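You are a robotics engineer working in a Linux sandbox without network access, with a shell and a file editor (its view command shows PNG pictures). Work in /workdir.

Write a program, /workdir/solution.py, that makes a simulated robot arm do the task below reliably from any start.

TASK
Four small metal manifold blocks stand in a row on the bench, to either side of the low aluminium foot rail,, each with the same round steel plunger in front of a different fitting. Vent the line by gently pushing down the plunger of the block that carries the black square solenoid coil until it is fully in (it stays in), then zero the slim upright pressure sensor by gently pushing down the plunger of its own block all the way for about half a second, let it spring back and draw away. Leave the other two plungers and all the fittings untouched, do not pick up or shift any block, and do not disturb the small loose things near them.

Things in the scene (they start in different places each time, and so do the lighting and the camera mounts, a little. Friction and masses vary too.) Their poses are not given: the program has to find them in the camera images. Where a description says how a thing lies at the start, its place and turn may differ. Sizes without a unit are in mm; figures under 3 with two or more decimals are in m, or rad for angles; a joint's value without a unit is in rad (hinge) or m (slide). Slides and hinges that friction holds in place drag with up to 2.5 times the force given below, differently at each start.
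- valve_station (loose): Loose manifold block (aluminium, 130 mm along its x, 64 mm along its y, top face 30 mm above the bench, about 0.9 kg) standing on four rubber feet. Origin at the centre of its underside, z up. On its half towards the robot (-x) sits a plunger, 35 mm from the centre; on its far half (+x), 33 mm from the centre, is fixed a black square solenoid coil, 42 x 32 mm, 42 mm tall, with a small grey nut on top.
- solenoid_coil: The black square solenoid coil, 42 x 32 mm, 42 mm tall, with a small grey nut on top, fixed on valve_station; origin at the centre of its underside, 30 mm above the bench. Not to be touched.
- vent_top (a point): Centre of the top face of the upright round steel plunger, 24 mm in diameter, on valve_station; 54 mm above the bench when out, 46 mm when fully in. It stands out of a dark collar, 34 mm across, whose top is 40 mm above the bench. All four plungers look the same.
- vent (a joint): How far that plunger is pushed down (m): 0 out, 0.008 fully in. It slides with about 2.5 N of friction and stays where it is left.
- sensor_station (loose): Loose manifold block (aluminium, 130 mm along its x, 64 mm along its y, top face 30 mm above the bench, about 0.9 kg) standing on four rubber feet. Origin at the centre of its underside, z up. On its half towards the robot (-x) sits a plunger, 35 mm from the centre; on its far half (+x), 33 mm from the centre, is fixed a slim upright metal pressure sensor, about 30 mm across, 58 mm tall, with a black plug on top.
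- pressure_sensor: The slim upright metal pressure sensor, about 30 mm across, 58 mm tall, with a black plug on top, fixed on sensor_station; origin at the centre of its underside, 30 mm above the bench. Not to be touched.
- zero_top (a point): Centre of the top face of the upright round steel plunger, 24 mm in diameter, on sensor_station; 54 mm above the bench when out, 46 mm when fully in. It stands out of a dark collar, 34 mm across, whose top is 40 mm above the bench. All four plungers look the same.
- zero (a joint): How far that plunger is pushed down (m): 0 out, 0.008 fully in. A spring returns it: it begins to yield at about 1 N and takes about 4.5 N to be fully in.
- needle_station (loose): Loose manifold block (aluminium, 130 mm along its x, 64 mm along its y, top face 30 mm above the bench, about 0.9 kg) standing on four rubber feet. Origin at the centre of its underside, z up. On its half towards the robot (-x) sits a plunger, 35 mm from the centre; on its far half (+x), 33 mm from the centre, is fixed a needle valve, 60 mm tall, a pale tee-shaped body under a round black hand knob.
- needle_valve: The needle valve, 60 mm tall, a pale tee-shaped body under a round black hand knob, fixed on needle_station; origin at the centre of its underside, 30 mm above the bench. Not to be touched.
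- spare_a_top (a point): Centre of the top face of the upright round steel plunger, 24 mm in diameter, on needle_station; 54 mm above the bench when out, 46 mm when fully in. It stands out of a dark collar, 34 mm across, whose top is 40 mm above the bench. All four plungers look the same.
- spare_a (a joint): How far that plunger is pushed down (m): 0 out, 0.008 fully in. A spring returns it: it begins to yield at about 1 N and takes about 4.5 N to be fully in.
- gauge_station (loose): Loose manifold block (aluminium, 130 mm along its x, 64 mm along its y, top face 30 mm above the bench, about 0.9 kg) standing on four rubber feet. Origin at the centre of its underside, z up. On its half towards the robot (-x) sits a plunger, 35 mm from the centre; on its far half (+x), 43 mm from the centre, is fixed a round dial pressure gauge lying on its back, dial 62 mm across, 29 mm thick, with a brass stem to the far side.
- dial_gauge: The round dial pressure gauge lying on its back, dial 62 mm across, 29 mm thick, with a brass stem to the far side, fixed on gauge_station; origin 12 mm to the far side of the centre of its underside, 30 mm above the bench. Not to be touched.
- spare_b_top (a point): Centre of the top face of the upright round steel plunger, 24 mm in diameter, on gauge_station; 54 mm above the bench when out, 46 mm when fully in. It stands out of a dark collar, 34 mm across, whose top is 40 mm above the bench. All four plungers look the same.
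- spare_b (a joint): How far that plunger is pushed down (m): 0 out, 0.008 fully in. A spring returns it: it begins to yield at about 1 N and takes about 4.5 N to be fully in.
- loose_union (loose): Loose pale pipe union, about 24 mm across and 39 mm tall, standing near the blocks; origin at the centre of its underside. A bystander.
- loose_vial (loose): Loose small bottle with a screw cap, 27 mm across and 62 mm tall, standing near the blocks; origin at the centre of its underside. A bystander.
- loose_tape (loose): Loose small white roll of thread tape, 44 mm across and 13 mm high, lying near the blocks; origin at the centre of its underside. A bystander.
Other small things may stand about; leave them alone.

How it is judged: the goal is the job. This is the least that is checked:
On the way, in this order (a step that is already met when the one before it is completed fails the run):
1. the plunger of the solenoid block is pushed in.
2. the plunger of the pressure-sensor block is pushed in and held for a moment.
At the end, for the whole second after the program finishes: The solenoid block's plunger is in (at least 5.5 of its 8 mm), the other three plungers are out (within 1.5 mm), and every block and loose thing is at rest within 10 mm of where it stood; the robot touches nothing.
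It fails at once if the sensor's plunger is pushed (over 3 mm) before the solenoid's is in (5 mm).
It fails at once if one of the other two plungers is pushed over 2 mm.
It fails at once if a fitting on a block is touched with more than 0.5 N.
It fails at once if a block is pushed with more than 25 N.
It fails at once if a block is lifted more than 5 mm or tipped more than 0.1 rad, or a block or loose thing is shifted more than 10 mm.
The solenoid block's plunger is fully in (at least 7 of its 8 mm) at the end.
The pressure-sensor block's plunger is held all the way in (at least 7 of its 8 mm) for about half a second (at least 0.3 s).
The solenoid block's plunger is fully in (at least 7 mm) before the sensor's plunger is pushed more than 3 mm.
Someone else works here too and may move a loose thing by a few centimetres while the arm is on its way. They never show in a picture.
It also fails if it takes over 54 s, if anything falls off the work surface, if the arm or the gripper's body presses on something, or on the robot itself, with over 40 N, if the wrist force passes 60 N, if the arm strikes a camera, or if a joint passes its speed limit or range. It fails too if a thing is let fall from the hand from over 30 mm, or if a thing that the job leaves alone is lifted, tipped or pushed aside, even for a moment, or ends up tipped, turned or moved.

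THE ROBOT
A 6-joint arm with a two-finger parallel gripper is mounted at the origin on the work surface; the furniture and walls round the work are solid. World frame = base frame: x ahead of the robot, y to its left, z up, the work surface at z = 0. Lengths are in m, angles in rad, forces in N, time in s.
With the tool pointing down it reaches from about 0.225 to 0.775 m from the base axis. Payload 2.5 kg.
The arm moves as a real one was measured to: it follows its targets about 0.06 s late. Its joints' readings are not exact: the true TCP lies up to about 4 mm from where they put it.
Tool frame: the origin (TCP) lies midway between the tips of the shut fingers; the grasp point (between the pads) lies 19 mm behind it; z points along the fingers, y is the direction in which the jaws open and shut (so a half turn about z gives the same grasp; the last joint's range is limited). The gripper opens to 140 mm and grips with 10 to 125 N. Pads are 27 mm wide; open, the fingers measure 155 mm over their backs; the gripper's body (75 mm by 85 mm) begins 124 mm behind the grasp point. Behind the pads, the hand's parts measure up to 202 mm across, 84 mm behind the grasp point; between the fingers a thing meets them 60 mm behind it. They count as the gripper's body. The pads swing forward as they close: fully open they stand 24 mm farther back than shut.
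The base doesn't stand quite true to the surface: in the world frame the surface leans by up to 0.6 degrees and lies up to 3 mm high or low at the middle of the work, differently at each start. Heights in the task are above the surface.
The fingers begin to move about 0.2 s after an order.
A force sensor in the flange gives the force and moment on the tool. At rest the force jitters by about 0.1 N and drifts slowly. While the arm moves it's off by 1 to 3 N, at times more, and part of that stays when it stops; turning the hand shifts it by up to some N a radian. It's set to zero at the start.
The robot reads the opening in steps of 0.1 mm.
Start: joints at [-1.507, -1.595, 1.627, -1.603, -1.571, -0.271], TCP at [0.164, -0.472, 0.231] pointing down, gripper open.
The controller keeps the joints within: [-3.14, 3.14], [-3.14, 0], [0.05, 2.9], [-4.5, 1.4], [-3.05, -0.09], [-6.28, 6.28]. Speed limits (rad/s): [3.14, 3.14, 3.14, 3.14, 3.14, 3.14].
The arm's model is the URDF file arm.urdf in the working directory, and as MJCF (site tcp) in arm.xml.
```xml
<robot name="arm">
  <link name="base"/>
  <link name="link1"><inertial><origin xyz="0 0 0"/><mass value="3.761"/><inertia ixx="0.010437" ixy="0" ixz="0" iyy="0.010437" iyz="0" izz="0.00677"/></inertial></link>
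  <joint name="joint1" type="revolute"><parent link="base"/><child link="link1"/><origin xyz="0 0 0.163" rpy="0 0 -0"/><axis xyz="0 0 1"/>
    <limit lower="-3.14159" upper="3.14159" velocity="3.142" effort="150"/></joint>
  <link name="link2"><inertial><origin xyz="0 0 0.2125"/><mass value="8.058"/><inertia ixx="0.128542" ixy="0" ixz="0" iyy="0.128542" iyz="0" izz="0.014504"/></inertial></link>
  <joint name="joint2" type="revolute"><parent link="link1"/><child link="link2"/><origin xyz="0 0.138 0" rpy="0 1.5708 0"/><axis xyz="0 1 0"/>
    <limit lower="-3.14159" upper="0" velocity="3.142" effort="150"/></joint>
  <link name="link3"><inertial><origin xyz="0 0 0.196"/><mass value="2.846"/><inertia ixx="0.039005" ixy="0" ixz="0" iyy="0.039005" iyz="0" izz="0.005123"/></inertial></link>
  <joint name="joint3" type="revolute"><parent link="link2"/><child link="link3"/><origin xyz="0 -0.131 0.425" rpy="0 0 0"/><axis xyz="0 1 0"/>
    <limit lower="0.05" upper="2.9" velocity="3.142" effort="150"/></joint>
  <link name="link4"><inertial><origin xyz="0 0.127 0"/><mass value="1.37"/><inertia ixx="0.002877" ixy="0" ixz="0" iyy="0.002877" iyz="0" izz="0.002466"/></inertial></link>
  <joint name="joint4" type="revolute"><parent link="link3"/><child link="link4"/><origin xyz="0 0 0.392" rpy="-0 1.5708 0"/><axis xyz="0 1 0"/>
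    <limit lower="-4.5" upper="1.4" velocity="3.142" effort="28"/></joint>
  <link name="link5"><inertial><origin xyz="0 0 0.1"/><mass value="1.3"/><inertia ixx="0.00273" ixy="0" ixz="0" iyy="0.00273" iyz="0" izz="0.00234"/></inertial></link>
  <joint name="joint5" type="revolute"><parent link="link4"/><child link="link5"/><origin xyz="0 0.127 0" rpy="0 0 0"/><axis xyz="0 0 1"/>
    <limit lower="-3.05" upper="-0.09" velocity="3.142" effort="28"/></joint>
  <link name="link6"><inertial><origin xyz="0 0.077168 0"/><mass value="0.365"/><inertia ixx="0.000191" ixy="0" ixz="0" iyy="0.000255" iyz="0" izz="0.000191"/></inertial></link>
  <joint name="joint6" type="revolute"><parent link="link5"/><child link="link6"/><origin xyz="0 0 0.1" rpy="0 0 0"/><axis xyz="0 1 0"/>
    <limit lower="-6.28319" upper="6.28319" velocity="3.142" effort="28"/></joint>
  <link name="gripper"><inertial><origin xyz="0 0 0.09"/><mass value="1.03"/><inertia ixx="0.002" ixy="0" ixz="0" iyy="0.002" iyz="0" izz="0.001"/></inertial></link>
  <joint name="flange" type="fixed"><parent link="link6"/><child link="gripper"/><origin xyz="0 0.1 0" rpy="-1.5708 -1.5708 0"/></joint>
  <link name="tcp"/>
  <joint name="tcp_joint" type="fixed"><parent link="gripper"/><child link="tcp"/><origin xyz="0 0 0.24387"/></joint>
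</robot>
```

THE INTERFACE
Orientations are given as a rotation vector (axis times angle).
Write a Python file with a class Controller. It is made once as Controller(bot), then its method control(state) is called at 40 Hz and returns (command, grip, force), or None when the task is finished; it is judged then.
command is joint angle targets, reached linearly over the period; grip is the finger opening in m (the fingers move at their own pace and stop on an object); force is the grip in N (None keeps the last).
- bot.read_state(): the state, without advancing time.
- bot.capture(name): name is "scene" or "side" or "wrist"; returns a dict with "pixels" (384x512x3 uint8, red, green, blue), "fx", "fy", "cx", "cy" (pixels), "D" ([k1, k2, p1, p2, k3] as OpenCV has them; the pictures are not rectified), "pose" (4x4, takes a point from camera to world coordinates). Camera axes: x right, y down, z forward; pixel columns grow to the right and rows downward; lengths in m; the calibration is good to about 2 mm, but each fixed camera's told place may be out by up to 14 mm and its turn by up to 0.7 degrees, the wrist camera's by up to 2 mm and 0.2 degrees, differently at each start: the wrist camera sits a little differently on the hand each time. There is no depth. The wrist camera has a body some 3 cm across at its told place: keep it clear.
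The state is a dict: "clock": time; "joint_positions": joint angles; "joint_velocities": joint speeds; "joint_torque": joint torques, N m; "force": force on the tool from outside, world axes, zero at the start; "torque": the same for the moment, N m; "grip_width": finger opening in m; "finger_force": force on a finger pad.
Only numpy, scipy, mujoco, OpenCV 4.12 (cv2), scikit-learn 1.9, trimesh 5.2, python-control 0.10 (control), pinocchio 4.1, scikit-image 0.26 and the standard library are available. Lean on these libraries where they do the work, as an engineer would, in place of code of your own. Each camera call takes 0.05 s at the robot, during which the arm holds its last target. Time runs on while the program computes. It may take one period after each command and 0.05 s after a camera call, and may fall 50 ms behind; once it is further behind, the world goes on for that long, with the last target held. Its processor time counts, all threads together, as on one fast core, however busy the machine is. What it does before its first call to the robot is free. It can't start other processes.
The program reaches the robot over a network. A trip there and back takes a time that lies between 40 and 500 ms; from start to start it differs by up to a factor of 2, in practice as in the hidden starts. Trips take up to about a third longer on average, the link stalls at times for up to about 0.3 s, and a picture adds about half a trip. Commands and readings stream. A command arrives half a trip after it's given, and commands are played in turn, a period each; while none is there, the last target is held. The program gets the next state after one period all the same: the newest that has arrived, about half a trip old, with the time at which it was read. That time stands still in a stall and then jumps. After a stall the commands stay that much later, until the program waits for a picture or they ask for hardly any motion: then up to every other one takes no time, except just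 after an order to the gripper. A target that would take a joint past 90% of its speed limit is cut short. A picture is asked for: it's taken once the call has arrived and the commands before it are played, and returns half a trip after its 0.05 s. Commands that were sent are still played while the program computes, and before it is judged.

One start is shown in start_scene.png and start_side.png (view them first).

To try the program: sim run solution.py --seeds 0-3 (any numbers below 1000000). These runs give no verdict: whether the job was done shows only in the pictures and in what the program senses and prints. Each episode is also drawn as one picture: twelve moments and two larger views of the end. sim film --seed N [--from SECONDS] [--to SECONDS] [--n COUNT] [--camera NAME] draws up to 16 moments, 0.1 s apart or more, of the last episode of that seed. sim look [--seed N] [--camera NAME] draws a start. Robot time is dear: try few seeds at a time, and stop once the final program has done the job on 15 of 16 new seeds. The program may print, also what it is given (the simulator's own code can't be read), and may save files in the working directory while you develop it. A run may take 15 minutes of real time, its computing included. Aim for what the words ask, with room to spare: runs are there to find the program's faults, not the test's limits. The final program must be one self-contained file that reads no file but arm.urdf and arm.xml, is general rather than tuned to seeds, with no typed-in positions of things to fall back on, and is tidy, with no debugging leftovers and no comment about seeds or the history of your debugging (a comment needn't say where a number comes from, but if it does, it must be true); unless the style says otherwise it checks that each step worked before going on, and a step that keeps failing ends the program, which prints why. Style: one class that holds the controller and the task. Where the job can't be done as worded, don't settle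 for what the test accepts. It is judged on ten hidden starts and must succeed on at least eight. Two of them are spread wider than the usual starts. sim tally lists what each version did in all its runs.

View /workdir/start_scene.png

View /workdir/start_side.png

```bash
cd /workdir; ls -la; cat arm.xml; sim --help; nproc
```

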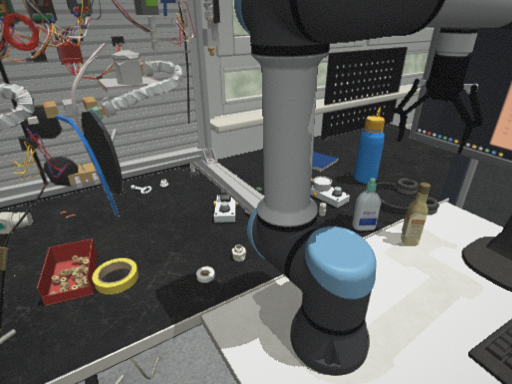

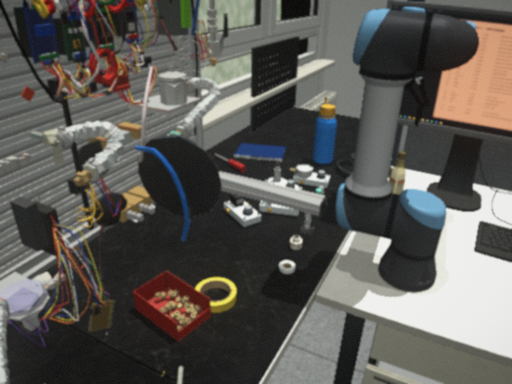

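```text
total 684
drwxr-xr-x  3 agent agent   4096 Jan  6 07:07 .
drwxr-xr-x 23 root  root    4096 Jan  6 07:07 ..
-rw-r--r--  1 agent agent   2854 Jan  1  1970 arm.urdf
-rw-r--r--  1 agent agent   1910 Jan  1  1970 arm.xml
drwxr-xr-x  2 agent agent   4096 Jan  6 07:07 pics
-rw-r--r--  1 agent agent 345061 Jan  1  1970 start_scene.png
-rw-r--r--  1 agent agent 330396 Jan  1  1970 start_side.png
<mujoco model="arm">
  <compiler angle="radian" eulerseq="XYZ"/>
  <worldbody>
    <body name="link1" pos="0 0 0.163" euler="0 0 -0">
      <joint name="joint1" axis="0 0 1" range="-3.14159 3.14159" armature="2.92"/>
      <inertial pos="0 0 0" mass="3.761" fullinertia="0.010437 0.010437 0.00677 0 0 0"/>
      <body name="link2" pos="0 0.138 0" euler="0 1.5708 0">
        <joint name="joint2" axis="0 1 0" range="-3.14159 0" armature="2.93"/>
        <inertial pos="0 0 0.2125" mass="8.058" fullinertia="0.128542 0.128542 0.014504 0 0 0"/>
        <body name="link3" pos="0 -0.131 0.425" euler="0 0 0">
          <joint name="joint3" axis="0 1 0" range="0.05 2.9" armature="2.59"/>
          <inertial pos="0 0 0.196" mass="2.846" fullinertia="0.039005 0.039005 0.005123 0 0 0"/>
          <body name="link4" pos="0 0 0.392" euler="-0 1.5708 0">
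            <joint name="joint4" axis="0 1 0" range="-4.5 1.4" armature="0.304"/>
            <inertial pos="0 0.127 0" mass="1.37" fullinertia="0.002877 0.002877 0.002466 0 0 0"/>
            <body name="link5" pos="0 0.127 0" euler="0 0 0">
              <joint name="joint5" axis="0 0 1" range="-3.05 -0.09" armature="0.299"/>
              <inertial pos="0 0 0.1" mass="1.3" fullinertia="0.00273 0.00273 0.00234 0 0 0"/>
              <body name="link6" pos="0 0 0.1" euler="0 0 0">
                <joint name="joint6" axis="0 1 0" range="-6.28319 6.28319" armature="0.292"/>
                <inertial pos="0 0.077168 0" mass="0.365" fullinertia="0.000191 0.000255 0.000191 0 0 0"/>
                <body name="gripper" pos="0 0.1 0" euler="-1.5708 -1.5708 0">
                  <inertial pos="0 0 0.090" mass="1.03" diaginertia="0.002 0.002 0.001"/>
                  <site name="tcp" pos="0 0 0.24387"/>
                </body>
              </body>
            </body>
          </body>
        </body>
      </body>
    </body>
  </worldbody>
</mujoco>usage: sim [-h] {run,look,film,tally} ...

positional arguments:
  {run,look,film,tally}

options:
  -h, --help            show this help message and exit
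4
```

```bash
cd /workdir; sim run --help; sim look --help; sim film --help; sim tally; ls pics; sim look --seed 1 --camera wrist; sim look --seed 1; sim look --seed 2;  sim look --seed 3
```

```text
usage: sim run [-h] [--seeds SEEDS] [--film] program

positional arguments:
  program

options:
  -h, --help     show this help message and exit
  --seeds SEEDS
  --film
usage: sim look [-h] [--seed SEED] [--camera CAMERA]

options:
  -h, --help       show this help message and exit
  --seed SEED
  --camera CAMERA
usage: sim film [-h] [--seed SEED] [--from START] [--to STOP] [--n N]
                [--camera CAMERA]

options:
  -h, --help       show this help message and exit
  --seed SEED
  --from START
  --to STOP
  --n N
  --camera CAMERA
no runs yet
picture: /workdir/pics/look_1.png
picture: /workdir/pics/look_2.png
picture: /workdir/pics/look_3.png
picture: /workdir/pics/look_4.png
```

View /workdir/pics/look_1.png

View /workdir/pics/look_2.png

View /workdir/pics/look_3.png

View /workdir/pics/look_4.png

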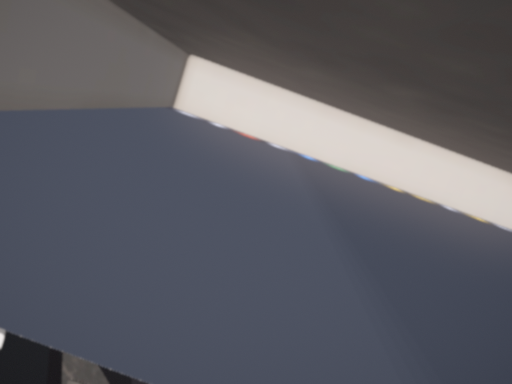

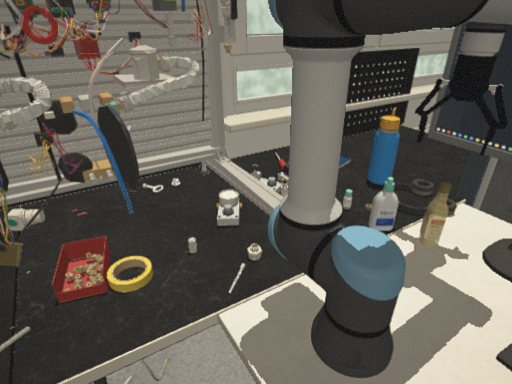

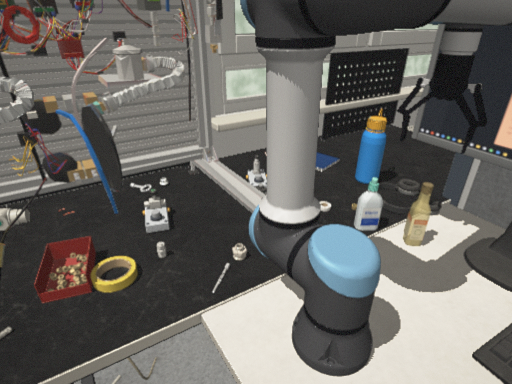

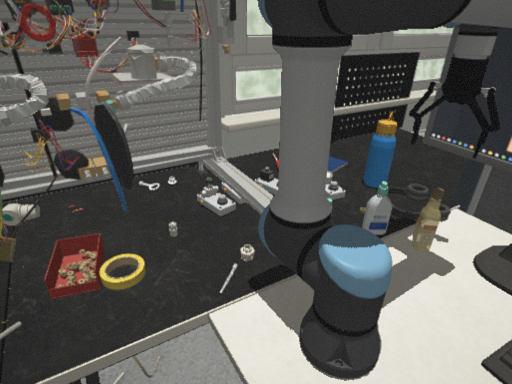

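```bash
cd /workdir; mkdir -p dev; cat > dev/p0.py <<'E'
import numpy as np, pickle, mujoco
np.set_printoptions(precision=4,suppress=True)
class Controller:
    def __init__(s,bot):
        s.bot=bot; s.n=0
        st=bot.read_state(); print(st)
        m=mujoco.MjModel.from_xml_path('arm.xml'); d=mujoco.MjData(m); d.qpos[:]=st['joint_positions']; mujoco.mj_kinematics(m,d)
        T=np.eye(4);T[:3,:3]=d.site_xmat[0].reshape(3,3);T[:3,3]=d.site_xpos[0];print(T)
        out={}
        for n in ['scene','side','wrist']:
            c=bot.capture(n); out[n]=c
            print(n,{k:v for k,v in c.items() if k!='pixels'}, bot.read_state()['clock'])
        print(np.linalg.inv(T)@c['pose'])
        pickle.dump(out,open('dev/p0.pkl','wb'))
        s.q=st['joint_positions']
    def control(s,st):
        s.n+=1
        print(st['clock'],st['force'],st['grip_width'])
        if s.n>10: return None
        return s.q,0.14,None
E
sim run dev/p0.py --seeds 1
```

```text
seed 1: ran (2.18 s)
  peaks (forces smoothed over 0.04 s; joint_speed as a share of its limit): {'wrist_N': 0.02, 'joint_speed': 0.0}
  printed:
    {'clock': 0.0, 'joint_positions': array([-1.5073, -1.5945,  1.6272, -1.6035, -1.5708, -0.2713]), 'joint_velocities': array([-0.0002,  0.0007, -0.0014, -0.0003,  0.003 ,  0.0017]), 'joint_torque': array([  0.2126, -22.5765, -23.6842,  -2.6445,   0.0338,   0.0175]), 'force': array([0., 0., 0.]), 'torque': array([0.01  , 0.0066, 0.0038]), 'finger_force': 0.0, 'grip_width': 0.139948}
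    [[ 0.3286 -0.9445 -0.      0.1643]
     [-0.9445 -0.3286 -0.     -0.4722]
     [ 0.      0.     -1.      0.2312]
     [ 0.      0.      0.      1.    ]]
    scene {'fx': 326.8785497927007, 'fy': 326.8785497927007, 'cx': 256.56365044482345, 'cy': 196.00645340855425, 'D': array([-0.0075,  0.    ,  0.    ,  0.    ,  0.    ]), 'pose': array([[-0.5172, -0.4166,  0.7476, -0.2542],
           [-0.8558,  0.2556, -0.4497,  0.3651],
           [-0.0038, -0.8724, -0.4887,  0.5449],
           [ 0.    ,  0.    ,  0.    ,  1.    ]])} 0.1417
    side {'fx': 410.08563512386115, 'fy': 410.08563512386115, 'cx': 261.5814246471305, 'cy': 194.06657351544888, 'D': array([-0.0949,  0.    ,  0.    ,  0.    ,  0.    ]), 'pose': array([[-0.9156, -0.1985,  0.3497, -0.0088],
           [-0.4021,  0.4426, -0.8015,  0.9534],
           [ 0.0043, -0.8745, -0.4851,  0.7045],
           [ 0.    ,  0.    ,  0.    ,  1.    ]])} 0.3333
    wrist {'fx': 367.7437185691524, 'fy': 367.7437185691524, 'cx': 259.0853868835709, 'cy': 190.610836618963, 'D': array([-0.0056,  0.    ,  0.    ,  0.    ,  0.    ]), 'pose': array([[-0.9444, -0.3201, -0.0748,  0.2032],
           [-0.3287,  0.9199,  0.2138, -0.5376],
           [ 0.0004,  0.2265, -0.974 ,  0.4549],
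           [ 0.    ,  0.    ,  0.    ,  1.    ]])} 0.525
    [[ 0.0002 -0.974  -0.2265  0.0745]
     [ 1.      0.0001  0.0004 -0.0153]
     [-0.0004 -0.2265  0.974  -0.2237]
     [ 0.      0.      0.      1.    ]]
    0.525 [ 0.2136  0.0208 -0.0366] 0.139948
    0.55 [-0.045  -0.0008  0.3442] 0.139948
    0.575 [ 0.0412 -0.1023  0.2069] 0.139948
    0.6 [-0.0035 -0.1149  0.1063] 0.139948
    0.625 [ 0.2353  0.1698 -0.1714] 0.139948
    0.6417 [-0.021   0.1056  0.1288] 0.139948
    0.675 [-0.221   0.0368 -0.051 ] 0.139948
    0.6917 [-0.0303 -0.0214  0.0211] 0.139948
    0.725 [-0.0226 -0.0835 -0.367 ] 0.139948
    0.75 [-0.0281  0.314  -0.1731] 0.139948
    0.7667 [0.0987 0.1343 0.0777] 0.139948
seed 1 drawn, picture: /workdir/pics/film_1_1.png
1 run
```

View /workdir/pics/film_1_1.png

```bash
cd /workdir; cat > dev/a.py <<'E'
import pickle,numpy as np,cv2
o=pickle.load(open('dev/p0.pkl','rb'))
ims=[]
for n in ['scene','side']:
    c=o[n];K=np.array([[c['fx'],0,c['cx']],[0,c['fy'],c['cy']],[0,0,1]]);T=np.linalg.inv(c['pose'])
    im=cv2.resize(c['pixels'][...,::-1],None,fx=2,fy=2,interpolation=cv2.INTER_CUBIC)
    for x in np.arange(0.2,0.9,0.1):
        for y in np.arange(-0.6,0.61,0.1):
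            p=cv2.projectPoints(np.array([[x,y,0.]]),cv2.Rodrigues(T[:3,:3])[0],T[:3,3],K,c['D'])[0].ravel()*2
            cv2.circle(im,tuple(p.astype(int)),2,(0,255,0),-1)
            cv2.putText(im,'%d,%d'%(round(x*10),round(y*10)),tuple(p.astype(int)),0,0.35,(0,255,255))
    ims.append(im)
cv2.imwrite('dev/a.png',np.vstack(ims))
E
python dev/a.py
```

View /workdir/dev/a.png

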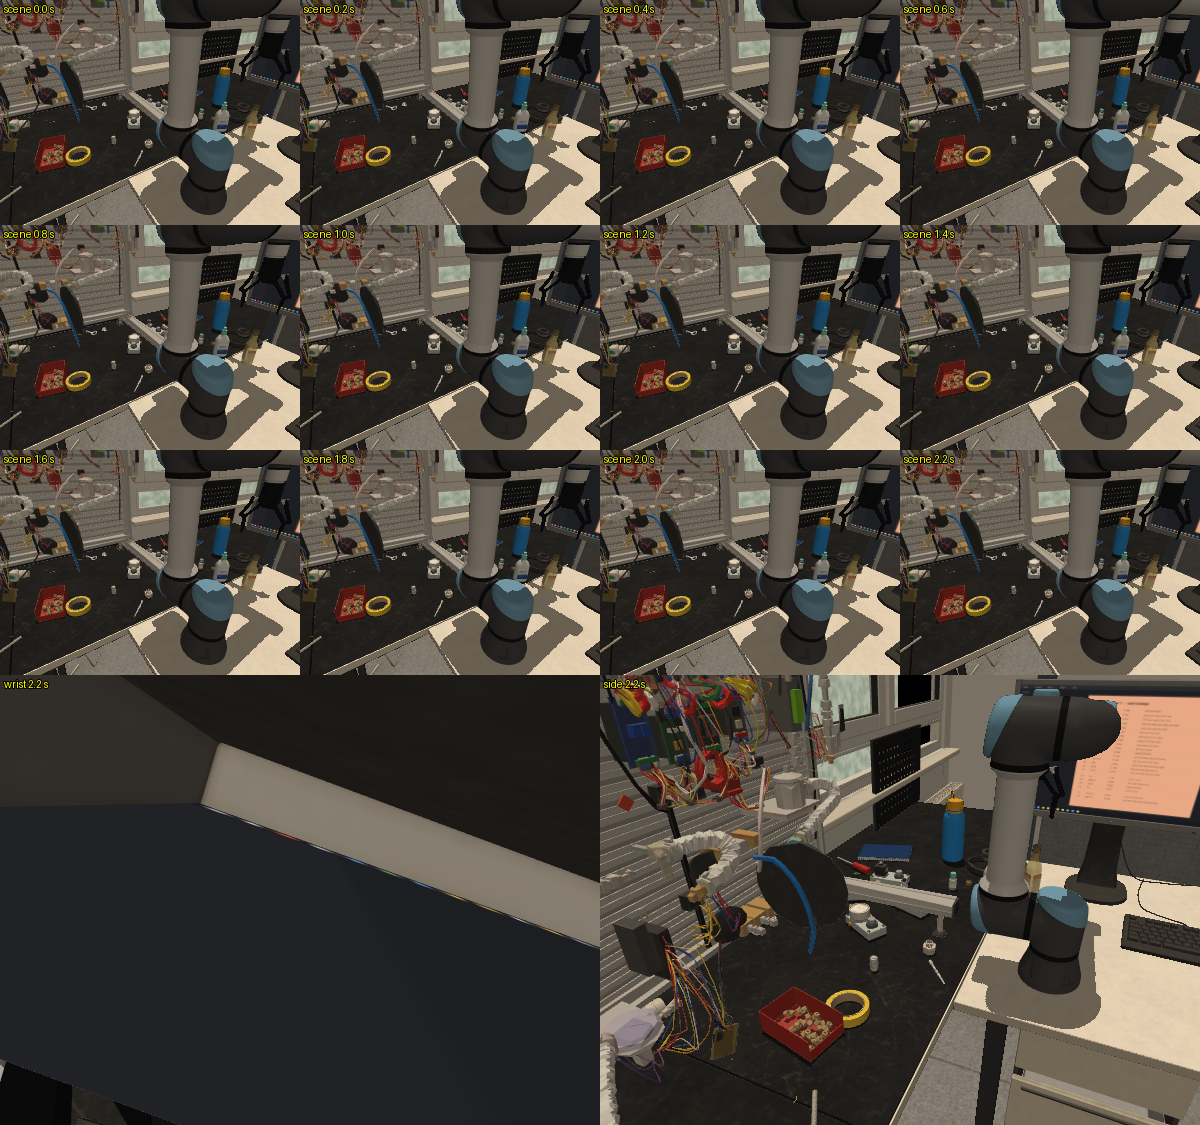

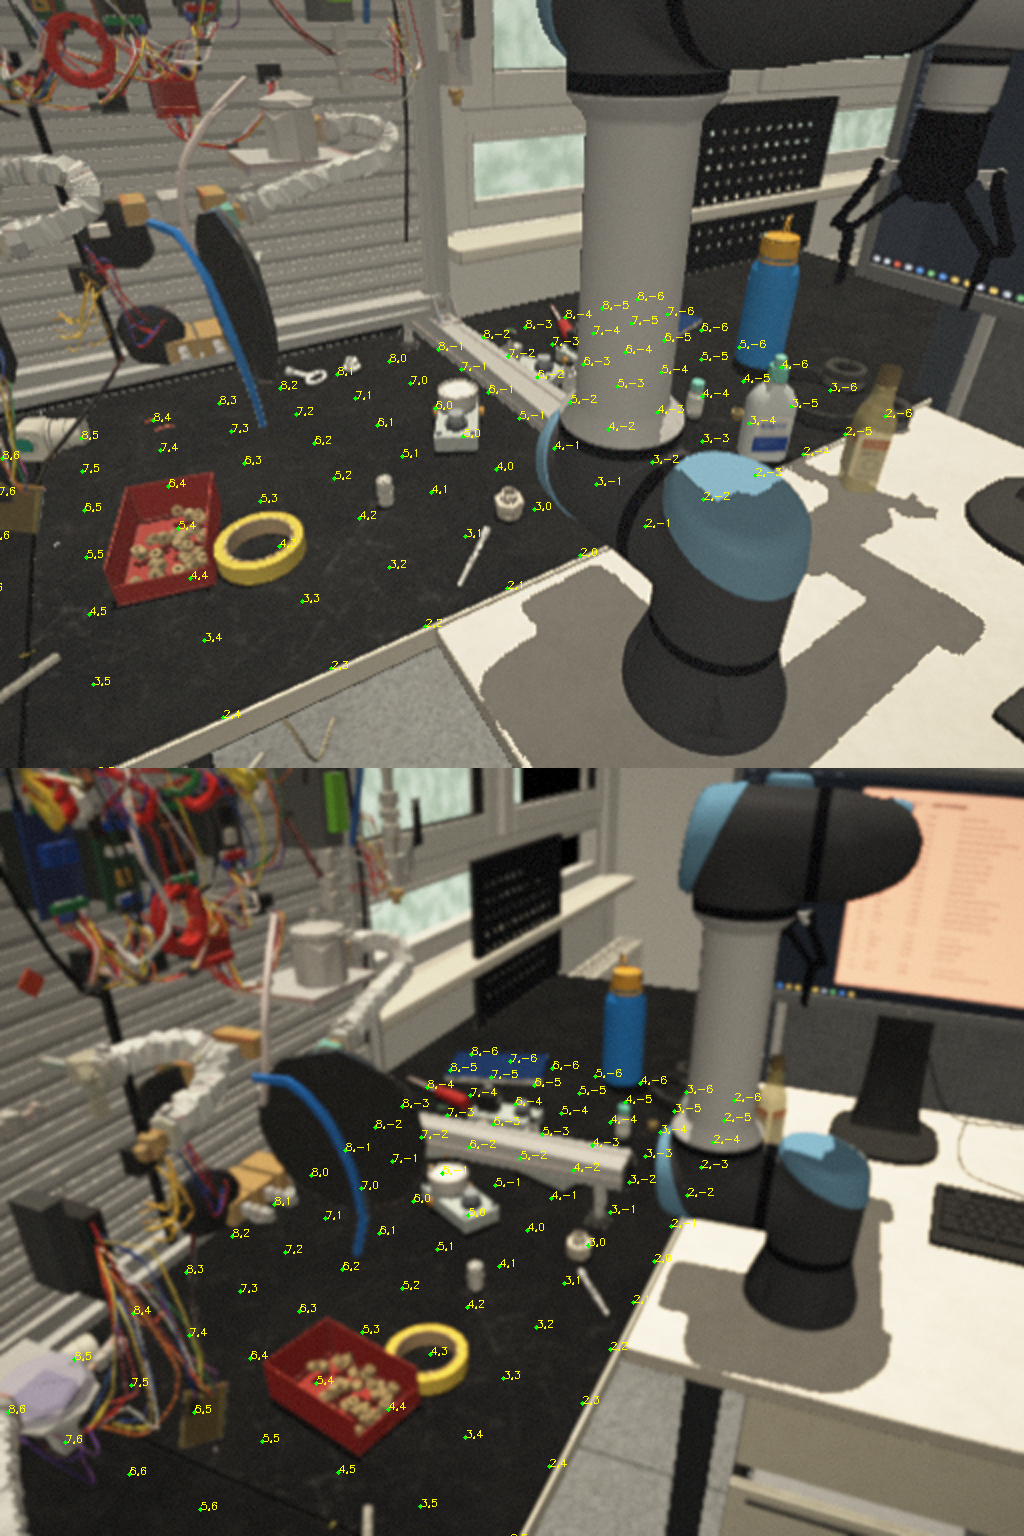

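```bash
cd /workdir; cat > dev/b.py <<'E'
import pickle,numpy as np,cv2
np.set_printoptions(precision=3,suppress=True)
o=pickle.load(open('dev/p0.pkl','rb'))
def ray(c,p):
    K=np.array([[c['fx'],0,c['cx']],[0,c['fy'],c['cy']],[0,0,1]])
    u=cv2.undistortPoints(np.array([[p]],float)/2,K,c['D']).ravel()
    d=c['pose'][:3,:3]@[*u,1];return c['pose'][:3,3],d/np.linalg.norm(d)
for n,a,b in [('hosetip',(262,422),(358,485)),('hose0',(150,222),(253,308)),('bottle',(790,218),(624,187)),('pot',(288,100),(315,160)),('disc',(238,295),(345,362)),('tube',(243,78),(275,147)),('teal',(226,210),(328,278)),('coil',(385,130),(405,190)),('oil',(890,368),(778,288)),('wood',(210,197),(235,272))]:
    A=0;B=0;R=[ray(o['scene'],a),ray(o['side'],b)]
    for p,d in R:
        M=np.eye(3)-np.outer(d,d);A=A+M;B=B+M@p
    x=np.linalg.solve(A,B);print(n,x,np.linalg.norm(np.cross(x-R[0][0],R[0][1])))
E
python dev/b.py
```

```text
hosetip [0.51  0.276 0.108] 0.0018284297999603778
hose0 [0.576 0.336 0.357] 0.00025334931038745195
bottle [ 0.458 -0.617  0.262] 0.0037782213231642558
pot [0.614 0.155 0.471] 0.0013611224750839023
disc [0.512 0.271 0.277] 0.0014978749570924998
tube [0.636 0.198 0.494] 0.0006050070679112534
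teal [0.531 0.261 0.371] 0.0009328579039231094
coil [0.544 0.066 0.429] 0.008375338741766384
oil [ 0.108 -0.379  0.191] 0.003695476428065981
wood [0.669 0.259 0.357] 0.00010841551228022742
```

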